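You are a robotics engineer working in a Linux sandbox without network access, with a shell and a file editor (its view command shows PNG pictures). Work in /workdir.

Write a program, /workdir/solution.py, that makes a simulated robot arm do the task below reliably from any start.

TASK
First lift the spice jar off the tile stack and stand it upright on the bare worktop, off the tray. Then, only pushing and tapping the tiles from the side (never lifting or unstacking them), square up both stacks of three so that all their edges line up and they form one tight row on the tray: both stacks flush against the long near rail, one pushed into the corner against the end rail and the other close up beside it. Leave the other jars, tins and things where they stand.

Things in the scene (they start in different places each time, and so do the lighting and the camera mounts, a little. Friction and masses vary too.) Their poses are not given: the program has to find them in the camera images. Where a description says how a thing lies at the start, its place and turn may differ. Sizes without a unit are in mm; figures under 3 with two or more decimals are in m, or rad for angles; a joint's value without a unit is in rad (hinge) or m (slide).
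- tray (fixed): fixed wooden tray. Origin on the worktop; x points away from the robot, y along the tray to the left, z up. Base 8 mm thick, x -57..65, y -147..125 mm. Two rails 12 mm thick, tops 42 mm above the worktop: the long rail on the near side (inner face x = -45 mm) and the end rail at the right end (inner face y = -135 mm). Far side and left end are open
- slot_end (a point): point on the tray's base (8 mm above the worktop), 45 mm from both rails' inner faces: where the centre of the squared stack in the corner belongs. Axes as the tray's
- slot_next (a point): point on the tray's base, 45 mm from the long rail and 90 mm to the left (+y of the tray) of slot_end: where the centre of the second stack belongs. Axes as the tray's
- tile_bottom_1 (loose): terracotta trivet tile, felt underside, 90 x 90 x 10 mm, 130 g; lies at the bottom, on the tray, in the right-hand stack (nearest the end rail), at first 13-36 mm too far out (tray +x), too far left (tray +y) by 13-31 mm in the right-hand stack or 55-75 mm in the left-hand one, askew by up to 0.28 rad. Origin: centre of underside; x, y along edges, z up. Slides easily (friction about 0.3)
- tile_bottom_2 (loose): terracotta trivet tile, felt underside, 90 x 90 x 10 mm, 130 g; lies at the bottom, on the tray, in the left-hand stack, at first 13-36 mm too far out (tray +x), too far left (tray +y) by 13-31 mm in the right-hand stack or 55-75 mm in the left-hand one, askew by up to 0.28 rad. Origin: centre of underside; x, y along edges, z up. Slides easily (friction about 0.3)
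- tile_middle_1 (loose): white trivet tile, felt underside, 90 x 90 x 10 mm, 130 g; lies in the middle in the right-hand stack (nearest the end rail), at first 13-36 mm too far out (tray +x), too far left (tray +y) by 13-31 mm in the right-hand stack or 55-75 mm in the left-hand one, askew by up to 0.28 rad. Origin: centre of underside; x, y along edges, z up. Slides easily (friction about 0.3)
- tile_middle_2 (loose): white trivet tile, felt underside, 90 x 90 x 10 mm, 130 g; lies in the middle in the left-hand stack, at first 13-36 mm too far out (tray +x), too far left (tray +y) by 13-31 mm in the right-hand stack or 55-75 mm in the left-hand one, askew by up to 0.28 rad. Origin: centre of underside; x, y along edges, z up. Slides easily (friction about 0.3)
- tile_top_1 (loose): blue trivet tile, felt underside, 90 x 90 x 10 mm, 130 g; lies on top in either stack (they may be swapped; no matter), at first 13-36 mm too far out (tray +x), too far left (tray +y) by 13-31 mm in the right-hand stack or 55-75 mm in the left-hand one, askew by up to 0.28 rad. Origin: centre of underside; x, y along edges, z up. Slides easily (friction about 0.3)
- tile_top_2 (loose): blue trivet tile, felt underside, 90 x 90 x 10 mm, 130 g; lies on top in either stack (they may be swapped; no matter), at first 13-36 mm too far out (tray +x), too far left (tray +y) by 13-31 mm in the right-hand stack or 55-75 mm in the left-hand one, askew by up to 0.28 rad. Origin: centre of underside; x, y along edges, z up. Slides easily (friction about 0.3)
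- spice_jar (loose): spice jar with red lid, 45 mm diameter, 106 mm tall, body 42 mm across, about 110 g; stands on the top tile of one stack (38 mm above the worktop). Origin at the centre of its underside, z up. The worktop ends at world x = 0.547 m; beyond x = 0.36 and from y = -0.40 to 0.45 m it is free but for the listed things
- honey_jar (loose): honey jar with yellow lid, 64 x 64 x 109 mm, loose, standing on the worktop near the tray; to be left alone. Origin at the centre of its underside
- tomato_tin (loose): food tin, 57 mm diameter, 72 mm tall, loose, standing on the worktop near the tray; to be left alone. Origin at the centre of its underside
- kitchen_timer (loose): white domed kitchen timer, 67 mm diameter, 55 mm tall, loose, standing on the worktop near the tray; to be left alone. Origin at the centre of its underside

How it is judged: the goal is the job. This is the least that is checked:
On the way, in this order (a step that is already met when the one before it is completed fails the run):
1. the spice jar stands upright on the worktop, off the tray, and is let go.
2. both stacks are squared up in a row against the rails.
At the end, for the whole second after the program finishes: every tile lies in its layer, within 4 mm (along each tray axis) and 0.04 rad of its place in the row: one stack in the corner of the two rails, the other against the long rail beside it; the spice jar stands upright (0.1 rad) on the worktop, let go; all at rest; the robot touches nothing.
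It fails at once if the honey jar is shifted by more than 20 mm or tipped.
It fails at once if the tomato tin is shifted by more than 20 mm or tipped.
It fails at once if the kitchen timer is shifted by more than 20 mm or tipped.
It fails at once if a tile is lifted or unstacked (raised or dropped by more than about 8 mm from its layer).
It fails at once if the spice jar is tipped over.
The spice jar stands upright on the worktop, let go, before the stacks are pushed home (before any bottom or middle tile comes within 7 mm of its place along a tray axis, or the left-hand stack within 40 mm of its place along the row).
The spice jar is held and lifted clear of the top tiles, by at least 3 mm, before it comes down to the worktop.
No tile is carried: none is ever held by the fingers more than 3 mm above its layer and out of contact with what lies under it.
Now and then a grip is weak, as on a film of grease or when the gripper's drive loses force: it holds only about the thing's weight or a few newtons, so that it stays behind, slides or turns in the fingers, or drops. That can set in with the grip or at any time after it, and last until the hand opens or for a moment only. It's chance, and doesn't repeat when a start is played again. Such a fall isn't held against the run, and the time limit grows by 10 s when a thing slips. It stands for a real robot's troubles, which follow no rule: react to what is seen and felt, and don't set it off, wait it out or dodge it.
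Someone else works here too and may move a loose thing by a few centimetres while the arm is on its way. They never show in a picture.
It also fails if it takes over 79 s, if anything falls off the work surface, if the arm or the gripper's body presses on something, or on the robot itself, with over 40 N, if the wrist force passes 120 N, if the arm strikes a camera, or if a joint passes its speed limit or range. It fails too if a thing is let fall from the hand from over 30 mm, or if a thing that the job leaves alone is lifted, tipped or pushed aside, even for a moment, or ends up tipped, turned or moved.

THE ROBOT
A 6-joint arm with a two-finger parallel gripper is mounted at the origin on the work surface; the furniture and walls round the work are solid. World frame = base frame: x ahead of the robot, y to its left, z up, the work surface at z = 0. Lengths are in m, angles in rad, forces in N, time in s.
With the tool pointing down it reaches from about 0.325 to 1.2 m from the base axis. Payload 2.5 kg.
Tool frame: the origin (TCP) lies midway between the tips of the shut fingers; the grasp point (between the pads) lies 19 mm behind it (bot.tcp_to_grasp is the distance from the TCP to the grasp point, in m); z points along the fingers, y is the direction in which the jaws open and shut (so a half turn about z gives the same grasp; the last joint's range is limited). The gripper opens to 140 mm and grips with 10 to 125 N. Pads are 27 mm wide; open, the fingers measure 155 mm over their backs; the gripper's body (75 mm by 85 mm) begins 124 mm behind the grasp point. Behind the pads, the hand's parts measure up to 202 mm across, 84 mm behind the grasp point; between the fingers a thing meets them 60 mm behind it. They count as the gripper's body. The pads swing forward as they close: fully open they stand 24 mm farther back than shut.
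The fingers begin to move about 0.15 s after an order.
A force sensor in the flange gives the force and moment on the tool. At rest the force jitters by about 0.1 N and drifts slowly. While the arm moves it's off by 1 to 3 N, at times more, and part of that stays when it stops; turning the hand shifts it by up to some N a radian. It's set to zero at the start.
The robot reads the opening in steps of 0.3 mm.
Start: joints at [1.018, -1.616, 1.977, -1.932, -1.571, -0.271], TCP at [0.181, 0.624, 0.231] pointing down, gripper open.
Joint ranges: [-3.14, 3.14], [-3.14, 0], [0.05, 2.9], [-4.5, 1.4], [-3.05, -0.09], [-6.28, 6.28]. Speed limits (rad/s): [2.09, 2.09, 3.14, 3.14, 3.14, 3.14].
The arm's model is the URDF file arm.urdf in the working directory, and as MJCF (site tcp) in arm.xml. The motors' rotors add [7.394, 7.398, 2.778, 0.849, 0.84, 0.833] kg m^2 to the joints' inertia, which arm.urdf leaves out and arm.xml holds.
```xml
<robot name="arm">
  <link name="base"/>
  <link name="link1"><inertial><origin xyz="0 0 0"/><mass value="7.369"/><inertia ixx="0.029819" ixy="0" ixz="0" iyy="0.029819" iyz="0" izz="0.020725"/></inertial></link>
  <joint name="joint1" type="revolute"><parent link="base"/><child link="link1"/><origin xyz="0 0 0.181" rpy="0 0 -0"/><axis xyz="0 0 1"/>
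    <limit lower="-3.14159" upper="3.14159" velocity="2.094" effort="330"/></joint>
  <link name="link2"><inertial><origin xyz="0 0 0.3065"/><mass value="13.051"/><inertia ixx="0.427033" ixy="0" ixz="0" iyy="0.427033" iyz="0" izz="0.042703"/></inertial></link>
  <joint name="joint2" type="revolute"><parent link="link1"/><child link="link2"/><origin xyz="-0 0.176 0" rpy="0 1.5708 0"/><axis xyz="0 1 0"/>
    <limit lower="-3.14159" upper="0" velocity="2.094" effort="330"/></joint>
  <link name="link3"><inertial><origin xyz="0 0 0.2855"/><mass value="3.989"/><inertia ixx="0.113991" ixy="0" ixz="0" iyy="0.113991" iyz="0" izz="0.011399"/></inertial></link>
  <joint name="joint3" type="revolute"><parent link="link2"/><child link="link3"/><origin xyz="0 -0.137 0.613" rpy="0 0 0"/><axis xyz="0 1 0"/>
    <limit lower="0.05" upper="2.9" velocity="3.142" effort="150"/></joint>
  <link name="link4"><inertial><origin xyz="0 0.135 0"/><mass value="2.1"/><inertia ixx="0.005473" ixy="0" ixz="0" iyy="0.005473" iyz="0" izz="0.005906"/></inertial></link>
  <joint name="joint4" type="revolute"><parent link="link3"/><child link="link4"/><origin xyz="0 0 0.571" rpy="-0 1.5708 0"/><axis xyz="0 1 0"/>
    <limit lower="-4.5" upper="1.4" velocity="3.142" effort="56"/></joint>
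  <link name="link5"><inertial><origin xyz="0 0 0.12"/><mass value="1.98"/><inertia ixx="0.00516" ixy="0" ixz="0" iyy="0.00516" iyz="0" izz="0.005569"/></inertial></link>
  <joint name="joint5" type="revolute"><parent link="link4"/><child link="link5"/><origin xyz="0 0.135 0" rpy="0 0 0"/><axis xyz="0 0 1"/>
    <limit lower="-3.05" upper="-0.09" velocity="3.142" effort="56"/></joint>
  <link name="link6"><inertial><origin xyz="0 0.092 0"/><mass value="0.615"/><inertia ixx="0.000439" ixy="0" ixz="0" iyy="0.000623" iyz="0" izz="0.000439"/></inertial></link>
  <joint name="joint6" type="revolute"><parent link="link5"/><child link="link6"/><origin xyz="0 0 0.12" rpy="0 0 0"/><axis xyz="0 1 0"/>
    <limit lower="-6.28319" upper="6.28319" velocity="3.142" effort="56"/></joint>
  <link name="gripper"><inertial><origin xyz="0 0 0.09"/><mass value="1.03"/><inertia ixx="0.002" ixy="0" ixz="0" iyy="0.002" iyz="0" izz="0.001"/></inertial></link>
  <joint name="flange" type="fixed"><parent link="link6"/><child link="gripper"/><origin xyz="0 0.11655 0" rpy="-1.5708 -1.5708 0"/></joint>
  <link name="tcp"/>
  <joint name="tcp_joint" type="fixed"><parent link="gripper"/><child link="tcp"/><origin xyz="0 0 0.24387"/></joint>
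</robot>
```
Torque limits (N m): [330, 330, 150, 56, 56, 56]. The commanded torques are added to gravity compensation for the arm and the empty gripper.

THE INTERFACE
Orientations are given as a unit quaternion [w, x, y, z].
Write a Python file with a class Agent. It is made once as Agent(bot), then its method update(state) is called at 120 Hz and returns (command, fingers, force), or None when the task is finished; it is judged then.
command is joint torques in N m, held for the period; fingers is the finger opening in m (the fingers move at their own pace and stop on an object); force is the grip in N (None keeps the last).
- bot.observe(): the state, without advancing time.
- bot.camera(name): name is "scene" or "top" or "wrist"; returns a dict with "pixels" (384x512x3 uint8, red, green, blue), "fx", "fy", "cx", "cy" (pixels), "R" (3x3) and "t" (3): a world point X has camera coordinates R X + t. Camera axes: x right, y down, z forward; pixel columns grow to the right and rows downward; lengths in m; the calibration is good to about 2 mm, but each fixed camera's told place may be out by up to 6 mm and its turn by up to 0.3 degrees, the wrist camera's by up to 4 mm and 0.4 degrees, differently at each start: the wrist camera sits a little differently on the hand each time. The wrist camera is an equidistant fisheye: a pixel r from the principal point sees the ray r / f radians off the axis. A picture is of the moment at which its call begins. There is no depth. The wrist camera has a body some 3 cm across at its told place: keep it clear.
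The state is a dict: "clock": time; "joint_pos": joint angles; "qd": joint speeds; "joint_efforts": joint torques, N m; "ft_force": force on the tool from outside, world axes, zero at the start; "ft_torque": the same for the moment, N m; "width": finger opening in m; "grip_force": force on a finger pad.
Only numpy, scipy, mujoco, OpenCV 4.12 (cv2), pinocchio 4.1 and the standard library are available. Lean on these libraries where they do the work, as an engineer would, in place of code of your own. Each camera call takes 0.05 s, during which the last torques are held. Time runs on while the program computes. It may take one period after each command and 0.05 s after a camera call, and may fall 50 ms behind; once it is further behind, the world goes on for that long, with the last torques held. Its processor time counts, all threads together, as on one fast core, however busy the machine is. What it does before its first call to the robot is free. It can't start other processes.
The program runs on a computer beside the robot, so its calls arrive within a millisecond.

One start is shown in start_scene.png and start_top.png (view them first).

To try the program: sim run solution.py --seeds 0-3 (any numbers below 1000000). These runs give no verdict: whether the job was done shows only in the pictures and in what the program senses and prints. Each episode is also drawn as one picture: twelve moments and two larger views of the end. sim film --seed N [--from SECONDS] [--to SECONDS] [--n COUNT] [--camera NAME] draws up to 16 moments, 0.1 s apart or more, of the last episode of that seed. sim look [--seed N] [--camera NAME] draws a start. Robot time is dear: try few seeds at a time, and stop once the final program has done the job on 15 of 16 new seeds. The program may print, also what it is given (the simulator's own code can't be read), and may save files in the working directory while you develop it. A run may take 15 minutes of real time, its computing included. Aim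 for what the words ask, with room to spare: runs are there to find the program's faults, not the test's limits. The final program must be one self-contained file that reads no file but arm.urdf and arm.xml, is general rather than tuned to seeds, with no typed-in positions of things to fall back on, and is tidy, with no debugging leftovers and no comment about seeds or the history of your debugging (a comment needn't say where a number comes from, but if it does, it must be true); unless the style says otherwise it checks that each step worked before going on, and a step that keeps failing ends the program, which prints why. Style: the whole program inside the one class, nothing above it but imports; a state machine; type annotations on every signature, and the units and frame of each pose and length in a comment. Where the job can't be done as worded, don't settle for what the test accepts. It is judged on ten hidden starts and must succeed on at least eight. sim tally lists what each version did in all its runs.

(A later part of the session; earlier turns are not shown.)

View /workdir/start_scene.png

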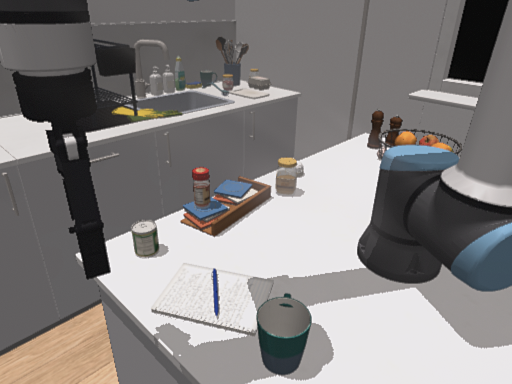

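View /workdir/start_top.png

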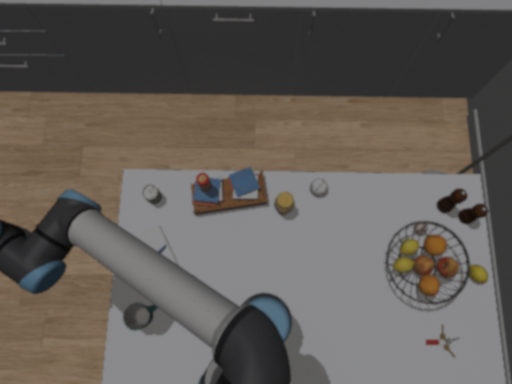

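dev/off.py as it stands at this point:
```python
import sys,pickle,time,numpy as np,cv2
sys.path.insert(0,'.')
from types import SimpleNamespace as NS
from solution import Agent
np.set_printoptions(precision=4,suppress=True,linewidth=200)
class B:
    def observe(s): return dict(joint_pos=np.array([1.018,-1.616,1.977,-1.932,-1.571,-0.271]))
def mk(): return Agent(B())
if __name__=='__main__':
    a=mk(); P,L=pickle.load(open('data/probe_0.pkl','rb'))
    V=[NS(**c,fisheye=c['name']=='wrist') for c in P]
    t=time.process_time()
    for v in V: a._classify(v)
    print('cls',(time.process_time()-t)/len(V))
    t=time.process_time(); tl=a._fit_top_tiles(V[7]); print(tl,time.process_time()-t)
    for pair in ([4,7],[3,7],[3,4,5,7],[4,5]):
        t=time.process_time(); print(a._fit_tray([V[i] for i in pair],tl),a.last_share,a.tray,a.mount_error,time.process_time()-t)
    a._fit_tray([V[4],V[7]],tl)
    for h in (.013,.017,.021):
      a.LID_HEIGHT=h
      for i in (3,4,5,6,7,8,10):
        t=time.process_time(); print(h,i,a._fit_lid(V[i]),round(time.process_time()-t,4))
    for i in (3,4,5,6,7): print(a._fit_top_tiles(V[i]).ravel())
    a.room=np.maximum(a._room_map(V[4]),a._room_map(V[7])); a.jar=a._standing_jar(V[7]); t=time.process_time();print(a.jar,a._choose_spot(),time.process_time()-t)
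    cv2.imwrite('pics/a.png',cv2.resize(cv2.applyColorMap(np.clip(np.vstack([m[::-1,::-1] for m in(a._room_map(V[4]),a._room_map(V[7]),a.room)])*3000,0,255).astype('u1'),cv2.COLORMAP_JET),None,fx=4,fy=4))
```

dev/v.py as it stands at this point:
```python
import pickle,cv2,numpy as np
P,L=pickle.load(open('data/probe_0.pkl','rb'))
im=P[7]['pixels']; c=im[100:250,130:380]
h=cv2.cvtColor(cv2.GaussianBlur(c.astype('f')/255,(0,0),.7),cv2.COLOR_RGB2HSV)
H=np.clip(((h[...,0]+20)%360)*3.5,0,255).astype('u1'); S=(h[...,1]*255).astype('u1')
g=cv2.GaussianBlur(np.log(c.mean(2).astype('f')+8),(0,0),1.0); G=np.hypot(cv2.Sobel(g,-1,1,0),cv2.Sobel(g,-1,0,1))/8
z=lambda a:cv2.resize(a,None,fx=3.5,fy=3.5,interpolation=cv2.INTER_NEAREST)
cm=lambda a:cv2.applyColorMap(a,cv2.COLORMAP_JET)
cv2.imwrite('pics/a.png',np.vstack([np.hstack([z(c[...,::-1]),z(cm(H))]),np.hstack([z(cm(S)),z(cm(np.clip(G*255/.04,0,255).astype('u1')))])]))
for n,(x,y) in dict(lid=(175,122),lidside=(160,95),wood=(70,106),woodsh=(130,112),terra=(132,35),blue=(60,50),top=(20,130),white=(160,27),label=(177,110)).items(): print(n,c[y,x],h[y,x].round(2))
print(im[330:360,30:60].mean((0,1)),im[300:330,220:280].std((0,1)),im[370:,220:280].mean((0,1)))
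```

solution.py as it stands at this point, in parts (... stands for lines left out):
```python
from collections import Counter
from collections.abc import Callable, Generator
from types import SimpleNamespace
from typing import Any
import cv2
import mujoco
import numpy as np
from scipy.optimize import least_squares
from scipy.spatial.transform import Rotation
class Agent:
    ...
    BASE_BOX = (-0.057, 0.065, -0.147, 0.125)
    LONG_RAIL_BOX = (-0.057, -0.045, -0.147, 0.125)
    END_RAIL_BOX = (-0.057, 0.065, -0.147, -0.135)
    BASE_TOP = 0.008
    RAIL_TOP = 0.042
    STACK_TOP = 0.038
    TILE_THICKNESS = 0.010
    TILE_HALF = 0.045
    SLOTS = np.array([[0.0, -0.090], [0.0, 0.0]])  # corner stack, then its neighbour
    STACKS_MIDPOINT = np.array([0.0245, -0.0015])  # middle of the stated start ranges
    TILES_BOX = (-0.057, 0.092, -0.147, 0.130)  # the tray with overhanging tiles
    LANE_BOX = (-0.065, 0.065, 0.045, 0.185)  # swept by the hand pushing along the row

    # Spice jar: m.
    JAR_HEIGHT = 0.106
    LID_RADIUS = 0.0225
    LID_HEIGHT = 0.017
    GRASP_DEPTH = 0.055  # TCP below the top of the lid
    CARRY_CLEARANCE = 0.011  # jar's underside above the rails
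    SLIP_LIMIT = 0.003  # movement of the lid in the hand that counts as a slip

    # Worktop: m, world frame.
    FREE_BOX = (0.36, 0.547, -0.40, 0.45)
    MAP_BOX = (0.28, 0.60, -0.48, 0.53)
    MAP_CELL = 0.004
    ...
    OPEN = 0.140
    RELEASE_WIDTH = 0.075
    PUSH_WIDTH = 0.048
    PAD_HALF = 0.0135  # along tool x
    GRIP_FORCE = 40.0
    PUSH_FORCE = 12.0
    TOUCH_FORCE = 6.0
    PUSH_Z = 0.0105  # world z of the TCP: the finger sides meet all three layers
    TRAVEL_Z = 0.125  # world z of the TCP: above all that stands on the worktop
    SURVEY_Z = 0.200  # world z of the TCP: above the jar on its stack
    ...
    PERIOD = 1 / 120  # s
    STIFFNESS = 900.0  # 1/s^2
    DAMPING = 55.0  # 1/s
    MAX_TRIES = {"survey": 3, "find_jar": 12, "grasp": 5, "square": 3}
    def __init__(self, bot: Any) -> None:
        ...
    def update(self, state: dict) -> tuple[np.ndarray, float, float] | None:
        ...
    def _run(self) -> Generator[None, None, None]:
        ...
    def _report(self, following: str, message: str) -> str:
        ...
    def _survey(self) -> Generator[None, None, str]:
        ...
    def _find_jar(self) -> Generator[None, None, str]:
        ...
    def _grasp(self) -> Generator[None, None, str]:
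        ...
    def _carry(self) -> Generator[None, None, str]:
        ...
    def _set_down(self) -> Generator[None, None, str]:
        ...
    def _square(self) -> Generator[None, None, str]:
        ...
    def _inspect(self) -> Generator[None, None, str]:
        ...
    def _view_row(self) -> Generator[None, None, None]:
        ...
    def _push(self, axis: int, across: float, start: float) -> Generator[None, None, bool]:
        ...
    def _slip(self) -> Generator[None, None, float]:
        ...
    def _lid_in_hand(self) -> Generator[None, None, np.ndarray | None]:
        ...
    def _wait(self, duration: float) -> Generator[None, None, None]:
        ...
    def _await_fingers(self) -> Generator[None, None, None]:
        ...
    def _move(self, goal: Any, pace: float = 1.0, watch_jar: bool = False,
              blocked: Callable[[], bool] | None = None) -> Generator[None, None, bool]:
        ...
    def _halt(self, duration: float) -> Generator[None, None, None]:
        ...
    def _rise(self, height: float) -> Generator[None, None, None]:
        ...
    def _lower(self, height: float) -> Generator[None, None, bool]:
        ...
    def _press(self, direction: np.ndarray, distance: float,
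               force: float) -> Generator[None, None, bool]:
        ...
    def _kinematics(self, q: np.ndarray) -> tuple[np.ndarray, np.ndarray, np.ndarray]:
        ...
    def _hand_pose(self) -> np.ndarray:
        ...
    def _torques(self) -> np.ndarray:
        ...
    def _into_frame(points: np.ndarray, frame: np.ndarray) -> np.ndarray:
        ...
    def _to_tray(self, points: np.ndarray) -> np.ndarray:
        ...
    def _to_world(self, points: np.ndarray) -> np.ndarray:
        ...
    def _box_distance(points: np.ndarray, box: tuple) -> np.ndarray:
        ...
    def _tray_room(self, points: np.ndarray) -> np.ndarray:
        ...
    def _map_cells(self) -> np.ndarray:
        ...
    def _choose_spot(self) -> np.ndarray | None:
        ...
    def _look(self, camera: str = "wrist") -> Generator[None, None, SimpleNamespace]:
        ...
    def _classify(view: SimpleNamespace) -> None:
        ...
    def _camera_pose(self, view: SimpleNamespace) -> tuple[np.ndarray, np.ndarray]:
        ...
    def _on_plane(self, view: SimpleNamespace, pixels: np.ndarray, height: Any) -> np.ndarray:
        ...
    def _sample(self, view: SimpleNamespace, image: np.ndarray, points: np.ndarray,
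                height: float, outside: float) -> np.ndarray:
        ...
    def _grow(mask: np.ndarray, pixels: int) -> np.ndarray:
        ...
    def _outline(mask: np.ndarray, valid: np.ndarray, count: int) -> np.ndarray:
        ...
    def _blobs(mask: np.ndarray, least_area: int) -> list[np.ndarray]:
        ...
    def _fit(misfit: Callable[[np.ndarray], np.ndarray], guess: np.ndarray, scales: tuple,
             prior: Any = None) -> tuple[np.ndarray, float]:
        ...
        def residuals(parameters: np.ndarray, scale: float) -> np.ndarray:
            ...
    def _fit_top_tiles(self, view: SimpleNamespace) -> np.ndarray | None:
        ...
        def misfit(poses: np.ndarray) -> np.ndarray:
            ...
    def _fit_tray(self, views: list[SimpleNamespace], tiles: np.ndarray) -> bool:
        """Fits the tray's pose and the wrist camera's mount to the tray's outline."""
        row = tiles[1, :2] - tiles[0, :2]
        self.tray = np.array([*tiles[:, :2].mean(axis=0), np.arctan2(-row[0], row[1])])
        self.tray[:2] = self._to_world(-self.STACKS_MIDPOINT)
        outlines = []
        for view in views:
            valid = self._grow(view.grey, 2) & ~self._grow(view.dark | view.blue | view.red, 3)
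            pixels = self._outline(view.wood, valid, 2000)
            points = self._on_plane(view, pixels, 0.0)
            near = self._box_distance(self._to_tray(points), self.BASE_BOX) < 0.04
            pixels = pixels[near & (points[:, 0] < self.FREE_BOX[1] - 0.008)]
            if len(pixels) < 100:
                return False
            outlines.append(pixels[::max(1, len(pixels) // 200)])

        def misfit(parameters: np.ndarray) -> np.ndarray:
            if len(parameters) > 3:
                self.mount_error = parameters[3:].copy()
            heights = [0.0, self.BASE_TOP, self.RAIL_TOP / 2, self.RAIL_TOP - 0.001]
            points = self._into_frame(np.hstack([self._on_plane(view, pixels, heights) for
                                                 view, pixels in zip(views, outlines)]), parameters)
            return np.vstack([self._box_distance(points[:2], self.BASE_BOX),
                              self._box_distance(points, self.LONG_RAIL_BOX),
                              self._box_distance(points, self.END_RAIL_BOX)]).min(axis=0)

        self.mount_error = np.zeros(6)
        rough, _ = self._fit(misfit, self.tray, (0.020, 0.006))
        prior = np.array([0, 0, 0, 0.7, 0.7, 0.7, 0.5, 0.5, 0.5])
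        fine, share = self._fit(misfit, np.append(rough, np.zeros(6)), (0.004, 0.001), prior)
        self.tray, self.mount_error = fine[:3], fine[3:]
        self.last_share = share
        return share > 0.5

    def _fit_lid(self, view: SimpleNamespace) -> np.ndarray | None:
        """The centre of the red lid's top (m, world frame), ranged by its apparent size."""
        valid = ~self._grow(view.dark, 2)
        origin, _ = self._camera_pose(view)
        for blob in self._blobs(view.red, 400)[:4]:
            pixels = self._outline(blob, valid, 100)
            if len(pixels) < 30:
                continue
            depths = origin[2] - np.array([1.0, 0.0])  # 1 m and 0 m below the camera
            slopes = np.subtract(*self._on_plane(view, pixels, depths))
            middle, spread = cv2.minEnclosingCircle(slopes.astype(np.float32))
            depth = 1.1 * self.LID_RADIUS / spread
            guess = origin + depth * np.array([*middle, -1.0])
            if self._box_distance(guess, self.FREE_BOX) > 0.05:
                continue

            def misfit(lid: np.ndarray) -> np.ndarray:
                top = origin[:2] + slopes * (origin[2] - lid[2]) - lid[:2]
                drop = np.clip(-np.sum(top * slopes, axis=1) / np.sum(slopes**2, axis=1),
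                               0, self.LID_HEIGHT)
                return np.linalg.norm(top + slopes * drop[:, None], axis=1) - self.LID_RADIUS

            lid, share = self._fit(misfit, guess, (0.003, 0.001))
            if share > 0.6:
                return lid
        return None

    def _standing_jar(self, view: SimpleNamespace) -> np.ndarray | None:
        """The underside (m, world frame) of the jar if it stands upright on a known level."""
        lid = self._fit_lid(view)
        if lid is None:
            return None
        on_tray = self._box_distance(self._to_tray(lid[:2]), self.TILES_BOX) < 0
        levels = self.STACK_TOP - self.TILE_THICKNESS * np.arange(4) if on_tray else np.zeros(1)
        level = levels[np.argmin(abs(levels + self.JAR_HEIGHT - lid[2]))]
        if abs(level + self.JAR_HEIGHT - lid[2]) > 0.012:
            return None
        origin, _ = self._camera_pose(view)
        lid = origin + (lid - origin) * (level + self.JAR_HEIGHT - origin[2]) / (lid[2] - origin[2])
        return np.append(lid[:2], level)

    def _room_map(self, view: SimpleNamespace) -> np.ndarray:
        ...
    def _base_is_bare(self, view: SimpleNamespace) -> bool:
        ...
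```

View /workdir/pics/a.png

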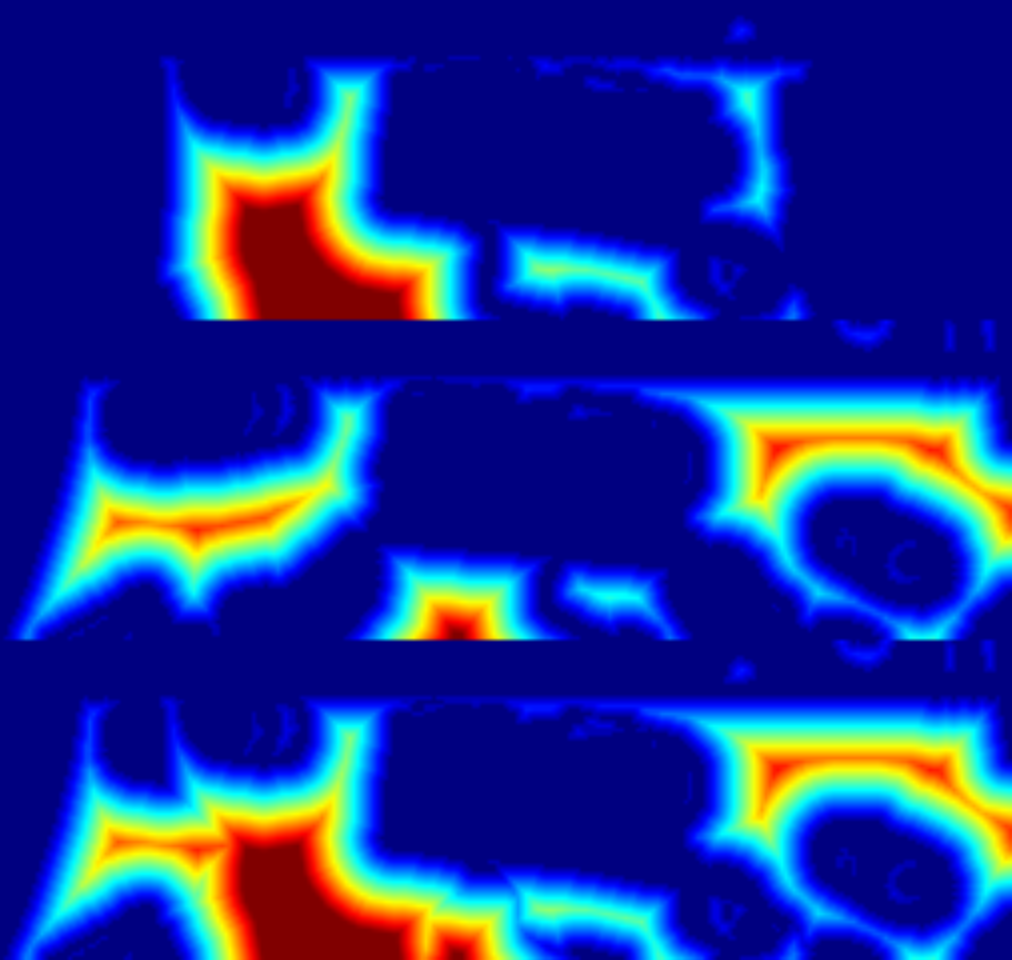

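```bash
cd /workdir; python - <<'E'
s=open('solution.py').read()
s=s.replace("LID_HEIGHT = 0.017","LID_HEIGHT = 0.016")
s=s.replace("""            pixels = self._outline(blob, valid, 100)
""","""            hull = cv2.convexHull(cv2.findNonZero(blob.astype(np.uint8)))
            disc = cv2.fillConvexPoly(np.zeros(blob.shape, np.uint8), hull, 1) > 0
            pixels = self._outline(blob, valid & self._grow(~disc, 3), 100)
""")
s=s.replace("""        levels = self.STACK_TOP - self.TILE_THICKNESS * np.arange(4) if on_tray else np.zeros(1)
""","""        levels = np.array([self.STACK_TOP, self.BASE_TOP] if on_tray else [0.0])
""").replace("lid[2]) > 0.012:","lid[2]) > 0.016:")
open('solution.py','w').write(s)
E
cat > dev/tail.py <<'E'

_Base=Agent
import pickle,os,time
np.set_printoptions(precision=4,suppress=True,linewidth=200)
class Agent(_Base):
    VERB=True
    def __init__(s,bot):
        s.V=[];s.L=[];s.P=[];s.cur='';super().__init__(bot)
    def update(s,st):
        try: r=super().update(st)
        except Exception:
            s.dump(); raise
        s.L.append(np.r_[st['clock'],s.pose,s._hand_pose(),st['ft_force'],st['width'],st['grip_force']])
        if r is None: s.dump()
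        return r
    def dump(s):
        n='data/run_%d_%d.pkl'%(round(s.tray[0]*1e3),round(s.tray[1]*1e3)); print(n)
        pickle.dump(dict(V=s.V,L=np.array(s.L),tray=s.tray,me=s.mount_error),open(n,'wb'))
    def _look(s,camera='wrist'):
        v=yield from super()._look(camera)
        s.V.append({k:getattr(v,k) for k in 'pixels fx fy cx cy R t fisheye tcp tool_axes'.split()}|dict(clock=s.state['clock'])); return v
    def _fit_tray(s,*a):
        r=super()._fit_tray(*a); print('  tray',s.tray,'mount',s.mount_error,'share',round(getattr(s,'last_share',0),2)); return r
    def _standing_jar(s,v):
        r=super()._standing_jar(v); print('  %.1f jar'%s.state['clock'],r,'lid',s._fit_lid(v)); return r
    def _lid_in_hand(s):
        r=yield from super()._lid_in_hand(); s.P.append(r)
        if s.VERB: print('  %.2f inhand'%s.state['clock'],r,'w %.4f g %.1f'%(s.state['width'],s.state['grip_force']))
        return r
    def _choose_spot(s):
        r=super()._choose_spot()
        if r is not None: print('  spot',r,s._to_tray(r),'room %.3f'%s.room[tuple(np.rint((r-s._map_cells()[0,0])/s.MAP_CELL).astype(int))])
        return r
    def _press(s,d,dist,f):
        p=s.pose.copy(); r=yield from super()._press(d,dist,f)
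        if d[2]: print('  setdown',r,'exp %.4f got %.4f'%(dist,p[2]-s._hand_pose()[2]))
        return r
    def _push(s,*a):
        r=yield from super()._push(*a); print('  %.1f push'%s.state['clock'],np.array(a),r,'miss %.4f'%getattr(s,'last_miss',9)); return r
    def _base_is_bare(s,v):
        r=super()._base_is_bare(v); print('  bare',getattr(s,'last_bare',None)); return r
E
cat solution.py dev/tail.py > dev/logged.py; OMP_NUM_THREADS=1 python dev/off.py | grep ^0.017; time sim run dev/logged.py --seeds 0
```

```text
0.017 3 [ 0.4434 -0.0579  0.1426] 0.0094
0.017 4 [ 0.4448 -0.0578  0.1433] 0.0075
0.017 5 [ 0.4444 -0.0591  0.1439] 0.0085
0.017 6 [ 0.4468 -0.0556  0.1504] 0.0073
0.017 7 [ 0.4435 -0.059   0.1417] 0.0078
0.017 8 [ 0.4438 -0.0588  0.1431] 0.0101
0.017 10 [ 0.4434 -0.0592  0.1414] 0.0065
seed 0: ran (53.09 s, 0.09 s of it while the program computed)
  peaks (forces smoothed over 0.04 s; joint_speed as a share of its limit): {'wrist_N': 11.38, 'joint_speed': 0.78}
  printed:
      tray [ 0.443   0.0125 -0.0915] mount [ 0.0009 -0.002  -0.0032  0.0022  0.001   0.0002] share 0.75
      4.5 s: tray and jar found -> find_jar
      5.3 jar [ 0.4432 -0.0583  0.038 ] lid [ 0.4435 -0.0583  0.1446]
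      spot [ 0.444 -0.228] [ 0.023  -0.2394] room 0.072
      6.3 jar [ 0.4429 -0.0585  0.038 ] lid [ 0.4437 -0.0587  0.1456]
      7.31 inhand [ 0.0009  0.0011 -0.0568] w 0.0445 g 4.5
      7.69 inhand [ 0.0006  0.0012 -0.0412] w 0.0445 g 2.8
      7.7 s: the jar slipped as it was lifted -> set_down
      7.85 inhand [ 0.0006  0.0012 -0.0411] w 0.0445 g 2.8
      setdown False exp 0.0011 got 0.0112
      10.3 jar [ 0.443  -0.0597  0.038 ] lid [ 0.4428 -0.0597  0.1434]
      spot [ 0.444 -0.228] [ 0.023  -0.2394] room 0.072
      11.3 jar [ 0.4428 -0.0597  0.038 ] lid [ 0.4432 -0.0598  0.1447]
      12.28 inhand [ 0.0008  0.0012 -0.0567] w 0.0441 g 10.1
      12.66 inhand [ 0.0004  0.0012 -0.041 ] w 0.0441 g 7.9
     12.7 s: the jar slipped as it was lifted -> set_down
      12.82 inhand [ 0.0005  0.0012 -0.041 ] w 0.0441 g 8.3
      setdown False exp 0.0010 got 0.0111
      15.2 jar [ 0.4428 -0.0609  0.038 ] lid [ 0.4425 -0.0608  0.1431]
      spot [ 0.444 -0.228] [ 0.023  -0.2394] room 0.072
      16.3 jar [ 0.4425 -0.0613  0.038 ] lid [ 0.4431 -0.0614  0.1454]
      17.28 inhand [ 0.001   0.0013 -0.0568] w 0.0434 g 39.7
      17.67 inhand [ 0.0009  0.0013 -0.0567] w 0.0434 g 39.5
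      17.79 inhand [ 0.001   0.0013 -0.0568] w 0.0434 g 39.5
      17.92 inhand [ 0.0009  0.0013 -0.0566] w 0.0434 g 39.7
      18.04 inhand [ 0.0009  0.0013 -0.0565] w 0.0434 g 39.8
      18.17 inhand [ 0.0009  0.0013 -0.0566] w 0.0434 g 39.8
      18.29 inhand [ 0.0009  0.0013 -0.0566] w 0.0434 g 39.8
      18.42 inhand [ 0.0009  0.0013 -0.0566] w 0.0434 g 39.8
      18.54 inhand [ 0.0009  0.0013 -0.0566] w 0.0434 g 39.9
      18.67 inhand [ 0.0008  0.0013 -0.0565] w 0.0434 g 39.9
      18.79 inhand [ 0.001   0.0013 -0.0567] w 0.0434 g 39.9
      19.02 inhand [ 0.001   0.0012 -0.0568] w 0.0434 g 39.9
      setdown True exp 0.0548 got 0.0528
      21.8 jar [ 0.4444 -0.2286  0.    ] lid [ 0.4429 -0.2283  0.101 ]
     21.8 s: the jar stands upright on the worktop -> square
      27.1 push [ 0.     -0.0769  0.1035] False miss 0.0052
     27.1 s: a push did not end where the stack belongs -> square
      32.3 push [ 0.     -0.0852  0.0901] True miss -0.0004
      37.0 push [0.     0.0621 0.117 ] True miss -0.0000
      42.6 push [1.     0.002  0.1421] True miss -0.0001
      47.0 push [0.    0.    0.065] True miss -0.0002
      50.6 push [ 0.    -0.09   0.065] True miss -0.0004
      bare [1. 1. 1.]
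     51.5 s: top tiles within 1.3 mm and 0.006 rad -> finish
    Done.
    data/run_443_12.pkl
seed 0 drawn, picture: /workdir/pics/film_3_0.png
1 run

real	1m5.993s
user	0m0.049s
sys	0m0.005s
```

View /workdir/pics/film_3_0.png

```bash
cd /workdir; cat > dev/show.py <<'E'
import pickle,cv2,numpy as np,sys
D=pickle.load(open(sys.argv[1],'rb')); np.set_printoptions(precision=4,suppress=True,linewidth=200)
V=D['V']; print([(i,round(v['clock'],1)) for i,v in enumerate(V)])
idx=eval(sys.argv[2]); W=[cv2.putText(V[i]['pixels'][...,::-1].copy(),'%.1f'%V[i]['clock'],(5,20),0,.7,(0,255,0),2) for i in idx]
while len(W)%3: W.append(W[0]*0)
cv2.imwrite('pics/a.png',np.vstack([np.hstack(W[i:i+3]) for i in range(0,len(W),3)]))
if len(sys.argv)>3:
    L=D['L']; a,b,n=eval(sys.argv[3])
    for r in L[(L[:,0]>a)&(L[:,0]<b)][::n]: print('%.2f'%r[0],r[5:9],(r[1:4]-r[5:8])*1e3,r[9:12].round(1),r[12:].round(4))
E
python dev/show.py data/run_443_12.pkl "[1,2,3,4,5,6,-4,-3,-2,-1]" "(23,27,8)";  python dev/show.py data/run_443_12.pkl "[1,2,3,4,5,6,-4,-3,-2,-1]" "(6.3,7.8,6)"
```

View /workdir/pics/a.png

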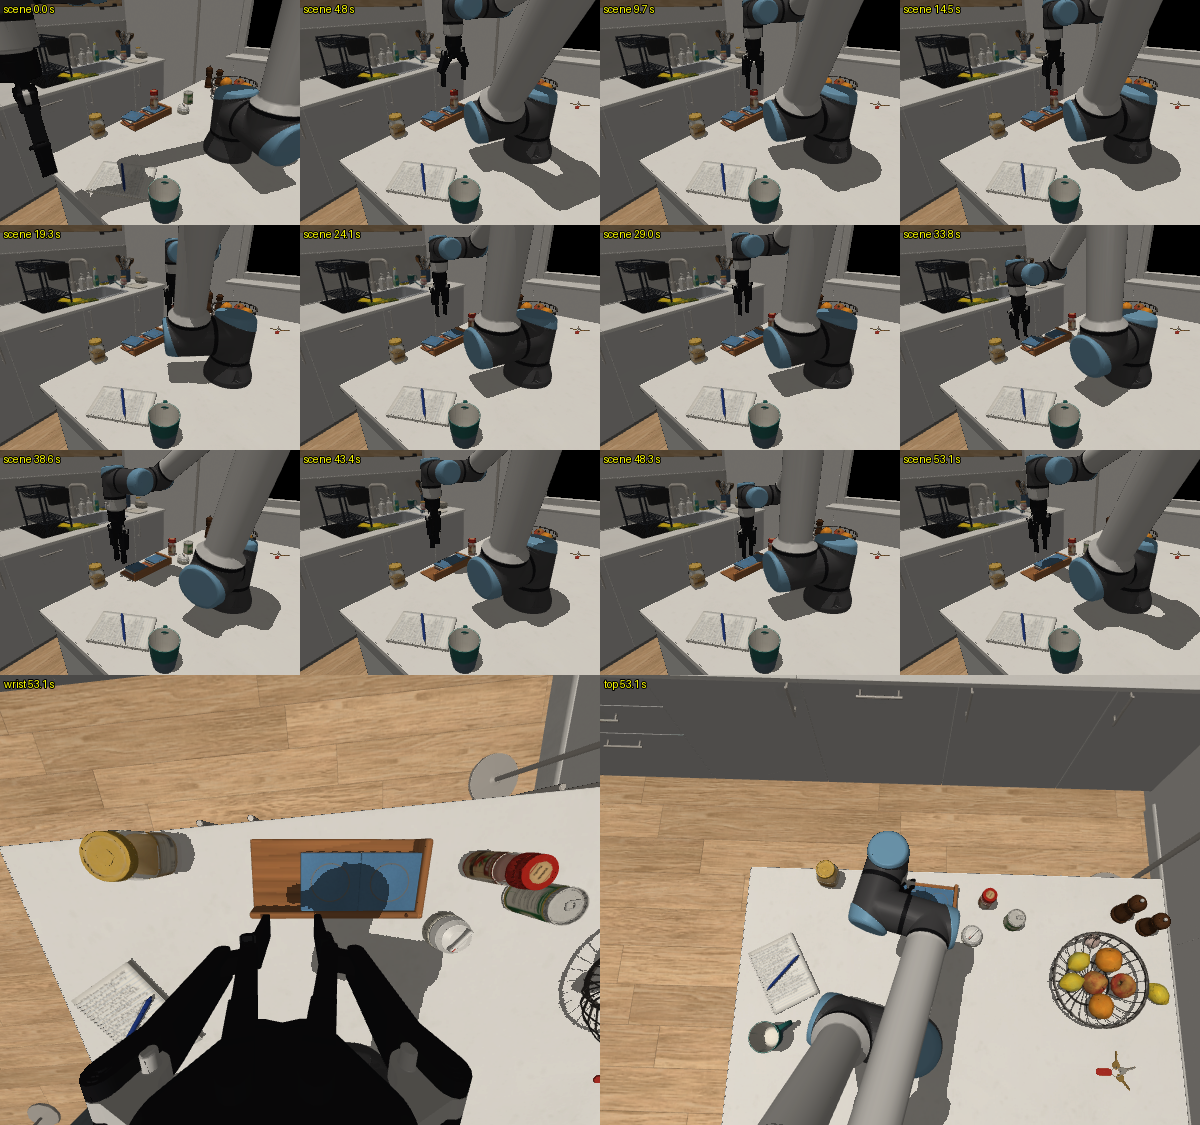

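```text
[(0, 0.2), (1, 3.1), (2, 4.5), (3, 5.3), (4, 6.3), (5, 7.3), (6, 7.7), (7, 7.8), (8, 10.3), (9, 11.3), (10, 12.3), (11, 12.7), (12, 12.8), (13, 15.2), (14, 16.3), (15, 17.3), (16, 17.7), (17, 17.8), (18, 17.9), (19, 18.0), (20, 18.2), (21, 18.3), (22, 18.4), (23, 18.5), (24, 18.7), (25, 18.8), (26, 19.0), (27, 21.8), (28, 23.0), (29, 28.0), (30, 51.5)]
23.02 [ 0.4181  0.0701  0.135  -0.0915] [ 0.0047 -0.158   0.0011] [ 4.3 -4.3  0.1] [0.0479 0.    ]
23.09 [ 0.4191  0.069   0.135  -0.0915] [ 0.0943 -0.1494  0.0137] [ 2.6 -3.6  0.1] [0.0479 0.    ]
23.16 [ 0.4243  0.0633  0.135  -0.0915] [ 0.0514 -0.0624 -0.002 ] [ 1.  -1.9 -0.3] [0.0479 0.    ]
23.23 [ 0.4351  0.0517  0.135  -0.0915] [-0.0008 -0.0006 -0.0134] [ 1.  -2.2  0.1] [0.0479 0.    ]
23.29 [ 0.4513  0.0342  0.135  -0.0915] [-0.0236  0.0338  0.0016] [ 2.8 -2.6  0.5] [0.0479 0.    ]
23.36 [ 0.4713  0.0126  0.135  -0.0916] [-0.0439  0.0699  0.0094] [ 3.2 -3.9 -0.4] [0.0479 0.    ]
23.43 [ 0.493  -0.0107  0.135  -0.0916] [-0.0556  0.0356 -0.0024] [ 4.1 -4.8  0.4] [0.0479 0.    ]
23.49 [ 0.5138 -0.0331  0.135  -0.0916] [-0.0407  0.0178 -0.0268] [ 5.1 -5.2 -0.2] [0.0479 0.    ]
23.56 [ 0.5312 -0.0519  0.135  -0.0916] [-0.0316 -0.0034 -0.0146] [ 7.1 -6.7 -0.5] [0.0479 0.    ]
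23.62 [ 0.5436 -0.0653  0.135  -0.0916] [ 0.0202 -0.0537 -0.0055] [ 6.5 -7.1 -0.2] [0.0479 0.    ]
23.69 [ 0.5504 -0.0725  0.135  -0.0916] [ 0.0626 -0.0787 -0.0198] [ 4.3 -7.4  0.6] [0.0479 0.    ]
23.76 [ 0.5523 -0.0746  0.135  -0.0915] [ 0.1129 -0.1193  0.0017] [ 5.  -5.8 -0.3] [0.0479 0.    ]
23.82 [ 0.5524 -0.0747  0.135  -0.0915] [ 0.1059 -0.1223 -0.0144] [ 4.4 -4.9 -0.1] [0.0479 0.    ]
23.89 [ 0.5525 -0.0748  0.1343 -0.0915] [ 0.0041 -0.0055 -0.0662] [ 4.2 -5.1  0.1] [0.0479 0.    ]
23.96 [ 0.5525 -0.0748  0.1314 -0.0915] [ 0.0177  0.0027 -0.0272] [ 4.7 -4.7  0.2] [0.0479 0.    ]
24.02 [ 0.5525 -0.0748  0.1257 -0.0915] [ 0.0155 -0.0003 -0.0181] [ 4.4 -4.4  0.7] [0.0479 0.    ]
24.09 [ 0.5525 -0.0748  0.1169 -0.0915] [ 0.038  -0.0046  0.0058] [ 4.3 -5.2  0.8] [0.0479 0.    ]
24.16 [ 0.5524 -0.0748  0.1053 -0.0915] [ 0.0484 -0.0257  0.0324] [ 4.1 -5.   1.5] [0.0479 0.    ]
24.23 [ 0.5524 -0.0748  0.0917 -0.0915] [ 0.0691 -0.0129  0.0277] [ 5.4 -5.6  1.2] [0.0479 0.    ]
24.29 [ 0.5524 -0.0748  0.0768 -0.0915] [ 0.0707 -0.0248  0.0223] [ 4.1 -5.6  0. ] [0.0479 0.    ]
24.36 [ 0.5524 -0.0748  0.0616 -0.0915] [ 0.0538 -0.0188  0.0223] [ 3.6 -4.9  0.2] [0.0479 0.    ]
24.43 [ 0.5524 -0.0748  0.0471 -0.0915] [ 0.0544 -0.0013  0.0059] [ 4.1 -5.5  0.2] [0.0479 0.    ]
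24.49 [ 0.5525 -0.0748  0.0344 -0.0915] [ 0.0399 -0.0154  0.0021] [ 3.7 -5.1 -1. ] [0.0479 0.    ]
24.56 [ 0.5524 -0.0748  0.0241 -0.0915] [ 0.0529 -0.0287  0.0111] [ 4.1 -4.5 -0.4] [0.0479 0.    ]
24.62 [ 0.5525 -0.0748  0.0168 -0.0915] [ 0.0267 -0.0108 -0.0101] [ 4.6 -5.1 -0.9] [0.0479 0.    ]
24.69 [ 0.5525 -0.0748  0.0125 -0.0915] [ 0.0058 -0.0051 -0.0451] [ 3.3 -4.7 -0.8] [0.0479 0.    ]
24.76 [ 0.5525 -0.0748  0.0108 -0.0915] [-0.008  -0.0156 -0.0441] [ 3.1 -4.6 -0.8] [0.0479 0.    ]
24.82 [ 0.5525 -0.0748  0.0105 -0.0915] [-0.     -0.0111 -0.0494] [ 3.6 -4.6 -0.1] [0.0479 0.    ]
24.89 [ 0.5525 -0.0748  0.0105 -0.0915] [ 0.0039 -0.0109 -0.0149] [ 3.5 -4.6 -0. ] [0.0479 0.    ]
24.96 [ 0.5524 -0.0748  0.0105 -0.0915] [-0.1145  0.0134 -0.0143] [ 4.7 -4.9 -0.1] [0.0479 0.    ]
25.02 [ 0.5508 -0.0747  0.0105 -0.0915] [-0.0946 -0.0053  0.01  ] [ 4.9 -5.4 -0.6] [0.0479 0.    ]
25.09 [ 0.5473 -0.0743  0.0105 -0.0915] [-0.0726 -0.0117  0.0057] [ 5.1 -4.8 -0.6] [0.0479 0.    ]
25.16 [ 0.5433 -0.074   0.0105 -0.0915] [ 0.0125 -0.0317  0.0108] [ 4.4 -5.5 -0.1] [0.0479 0.    ]
25.23 [ 0.5393 -0.0736  0.0105 -0.0915] [ 0.001  -0.0126  0.0106] [ 4.4 -5.5 -0.4] [0.0479 0.    ]
25.29 [ 0.5353 -0.0732  0.0105 -0.0915] [ 0.0115 -0.0094  0.0162] [ 4.5 -5.1  0.1] [0.0479 0.    ]
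25.36 [ 0.5314 -0.0729  0.0105 -0.0915] [-0.08    0.0043 -0.0349] [ 5.8 -4.9 -0.3] [0.0479 0.5371]
25.43 [ 0.5275 -0.0725  0.0105 -0.0915] [-0.1166 -0.0237 -0.0382] [ 5.1 -5.  -0.5] [0.0479 0.2231]
25.49 [ 0.5235 -0.0721  0.0106 -0.0915] [-0.1664 -0.0154 -0.0698] [ 5.6 -4.7  0.5] [0.0479 0.2414]
25.56 [ 0.5196 -0.0718  0.0106 -0.0915] [-0.1734  0.0124 -0.0568] [ 5.2 -5.1 -0.5] [0.0479 0.5018]
25.62 [ 0.5156 -0.0714  0.0106 -0.0915] [-0.191  -0.0136 -0.0637] [ 5.2 -5.3 -0. ] [0.0479 0.4883]
25.69 [ 0.5116 -0.0711  0.0106 -0.0915] [-0.1973  0.0052 -0.0764] [ 4.8 -5.3  0.1] [0.0479 0.4793]
25.76 [ 0.5076 -0.0707  0.0106 -0.0915] [-0.1849  0.0096 -0.0777] [ 5.4 -5.   0.6] [0.0479 0.5838]
25.82 [ 0.5043 -0.0704  0.0106 -0.0915] [-0.1353  0.013  -0.0784] [ 4.8 -5.2 -0.4] [0.0479 0.6522]
25.89 [ 0.5021 -0.0702  0.0106 -0.0915] [-0.1819  0.0191 -0.098 ] [ 5.1 -5.  -0.4] [0.0479 0.6867]
25.96 [ 0.5004 -0.0701  0.0106 -0.0915] [-0.1904  0.018  -0.0831] [ 5.5 -5.8 -0.1] [0.0479 0.7876]
26.02 [ 0.4998 -0.0702  0.0108 -0.0916] [-0.711   0.2256 -0.3371] [10.3 -6.7 -0.9] [0.0479 3.3565]
26.09 [ 0.4995 -0.0703  0.0111 -0.0917] [-1.3021  0.4607 -0.6132] [12.9 -7.9 -1.2] [0.0479 4.4906]
26.16 [ 0.4993 -0.0705  0.0114 -0.0918] [-1.8514  0.693  -0.8876] [15.6 -9.1 -1.7] [0.0479 5.8974]
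26.23 [ 0.4994 -0.0705  0.0114 -0.0918] [-1.9222  0.7322 -0.9158] [13.6 -8.7 -1.6] [0.0479 5.1612]
26.29 [ 0.4994 -0.0705  0.0114 -0.0918] [-1.9207  0.7458 -0.9347] [13.6 -8.4 -1.7] [0.0479 5.152 ]
26.36 [ 0.4998 -0.0705  0.0113 -0.0918] [-1.4636  0.618  -0.8186] [ 3.5 -6.6 -0.8] [0.0479 1.6744]
26.43 [ 0.5056 -0.0707  0.0107 -0.0916] [-0.6505  0.2342 -0.2206] [ 5.1 -6.  -0.2] [0.0479 0.    ]
26.49 [ 0.5096 -0.071   0.0106 -0.0915] [-0.2852  0.086  -0.0653] [ 6.5 -5.5 -0.2] [0.0479 0.    ]
26.56 [ 0.5091 -0.0708  0.0107 -0.0915] [ 0.2374 -0.0416  0.1812] [ 3.9 -4.8 -2.4] [0.0479 0.    ]
26.62 [ 0.5093 -0.0709  0.0157 -0.0915] [ 0.0835 -0.015   0.1706] [ 3.6 -5.2 -3.9] [0.0479 0.    ]
26.69 [ 0.5094 -0.0709  0.029  -0.0915] [-0.0084  0.0151  0.0034] [ 3.9 -4.3 -3.3] [0.0479 0.    ]
26.76 [ 0.5095 -0.0709  0.0494 -0.0915] [-0.065   0.0159 -0.1322] [ 3.8 -5.9 -2.6] [0.0479 0.    ]
26.82 [ 0.5095 -0.0709  0.0735 -0.0915] [-0.1243  0.0552 -0.1701] [ 2.7 -5.9 -0.5] [0.0479 0.    ]
26.89 [ 0.5095 -0.0709  0.0964 -0.0915] [-0.1315  0.059  -0.1275] [ 4.  -3.8  1.1] [0.0479 0.    ]
26.96 [ 0.5095 -0.0709  0.1137 -0.0915] [-0.1306  0.056  -0.089 ] [ 3.8 -5.4  3. ] [0.0479 0.    ]
[(0, 0.2), (1, 3.1), (2, 4.5), (3, 5.3), (4, 6.3), (5, 7.3), (6, 7.7), (7, 7.8), (8, 10.3), (9, 11.3), (10, 12.3), (11, 12.7), (12, 12.8), (13, 15.2), (14, 16.3), (15, 17.3), (16, 17.7), (17, 17.8), (18, 17.9), (19, 18.0), (20, 18.2), (21, 18.3), (22, 18.4), (23, 18.5), (24, 18.7), (25, 18.8), (26, 19.0), (27, 21.8), (28, 23.0), (29, 28.0), (30, 51.5)]
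6.34 [ 0.4433 -0.0583  0.089  -0.0915] [-0.0098  0.008   0.0297] [ 4.5 -4.8 -0.7] [0.1399 0.    ]
6.39 [ 0.4431 -0.0585  0.089  -0.0915] [-0.0213  0.0165 -0.0024] [ 4.3 -5.1 -0.5] [0.1399 0.    ]
6.44 [ 0.4429 -0.0585  0.089  -0.0915] [0.0216 0.0116 0.0135] [ 4.2 -4.8 -0.6] [0.1399 0.    ]
6.49 [ 0.4429 -0.0585  0.089  -0.0915] [-0.0031 -0.0053  0.0058] [ 4.3 -4.8 -0.5] [0.1399 0.    ]
6.54 [ 0.4429 -0.0585  0.089  -0.0915] [-0.0089  0.0006 -0.0022] [ 4.2 -4.9 -0.4] [0.1399 0.    ]
6.59 [ 0.443  -0.0585  0.089  -0.0915] [-0.0179 -0.0032 -0.0199] [ 4.3 -4.7 -0.4] [0.1399 0.    ]
6.64 [ 0.443  -0.0585  0.089  -0.0915] [-0.02    0.0159 -0.0211] [ 4.3 -5.  -0.6] [0.132 0.   ]
6.69 [ 0.4429 -0.0586  0.089  -0.0915] [-0.0115  0.0173 -0.017 ] [ 4.2 -4.8 -0.6] [0.1197 0.    ]
6.74 [ 0.4429 -0.0585  0.089  -0.0915] [0.0094 0.0067 0.0085] [ 4.2 -4.6 -0.8] [0.1074 0.    ]
6.79 [ 0.4429 -0.0585  0.089  -0.0915] [0.0004 0.0001 0.0053] [ 4.2 -4.7 -0.6] [0.0947 0.    ]
6.84 [ 0.4429 -0.0585  0.089  -0.0915] [-0.013   0.0053 -0.0155] [ 4.  -4.6 -0.7] [0.0821 0.    ]
6.89 [ 0.4429 -0.0585  0.089  -0.0915] [-0.0057 -0.0035 -0.0148] [ 4.2 -4.8 -0.3] [0.0698 0.    ]
6.94 [ 0.4429 -0.0585  0.089  -0.0915] [-0.0133 -0.003  -0.011 ] [ 4.1 -4.6 -0.4] [0.0571 0.    ]
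6.99 [ 0.443  -0.0585  0.089  -0.0915] [-0.0309 -0.0199 -0.0196] [ 4.8 -4.1  0.1] [0.0448 0.9283]
7.04 [ 0.4432 -0.0587  0.0892 -0.0915] [-0.2422  0.1958 -0.2463] [ 4.4 -5.3  1.8] [ 0.0434 39.78  ]
7.09 [ 0.4432 -0.0587  0.0892 -0.0915] [-0.236   0.1913 -0.2415] [ 4.  -5.3  1.6] [ 0.0434 39.7692]
7.14 [ 0.4432 -0.0587  0.0892 -0.0915] [-0.2366  0.1826 -0.2274] [ 4.2 -5.5  2. ] [ 0.0434 39.7667]
7.19 [ 0.4431 -0.0587  0.0892 -0.0915] [-0.2145  0.1751 -0.1926] [ 4.3 -5.3  1.5] [ 0.0434 40.1024]
7.24 [ 0.4431 -0.0587  0.0892 -0.0915] [-0.2106  0.1906 -0.1975] [ 4.5 -5.3  1.3] [ 0.0434 40.1078]
7.34 [ 0.4426 -0.0583  0.089  -0.0915] [ 0.352  -0.2141  0.4902] [ 4.3 -5.7 -4.5] [0.0445 3.0387]
7.39 [ 0.4428 -0.0585  0.0934 -0.0915] [ 0.1208 -0.0738  0.1952] [ 4.2 -4.7 -1.8] [0.0445 2.544 ]
7.44 [ 0.443  -0.0586  0.1003 -0.0915] [-0.0828  0.0223 -0.3014] [ 4.1 -4.8  1. ] [0.0445 2.2785]
7.49 [ 0.443  -0.0585  0.104  -0.0914] [-0.0841 -0.0043 -0.2768] [ 4.6 -4.6  3. ] [0.0445 2.1374]
7.54 [ 0.4428 -0.0585  0.1037 -0.0915] [ 0.096  -0.0571  0.274 ] [ 4.5 -4.4 -1.6] [0.0445 2.1655]
7.59 [ 0.4429 -0.0585  0.1039 -0.0915] [ 0.0348 -0.0123  0.1207] [ 4.8 -4.6 -0.6] [0.0445 2.393 ]
7.64 [ 0.4429 -0.0585  0.104  -0.0915] [ 0.0727 -0.0407  0.0186] [ 5.  -4.5 -0.6] [0.0445 2.7313]
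7.74 [ 0.4429 -0.0585  0.104  -0.0915] [ 0.031  -0.0165 -0.0178] [ 4.7 -4.5 -0.3] [0.0445 2.8137]
7.79 [ 0.4429 -0.0585  0.104  -0.0915] [ 0.003   0.     -0.0131] [ 4.8 -4.5 -0.5] [0.0445 2.8214]
```

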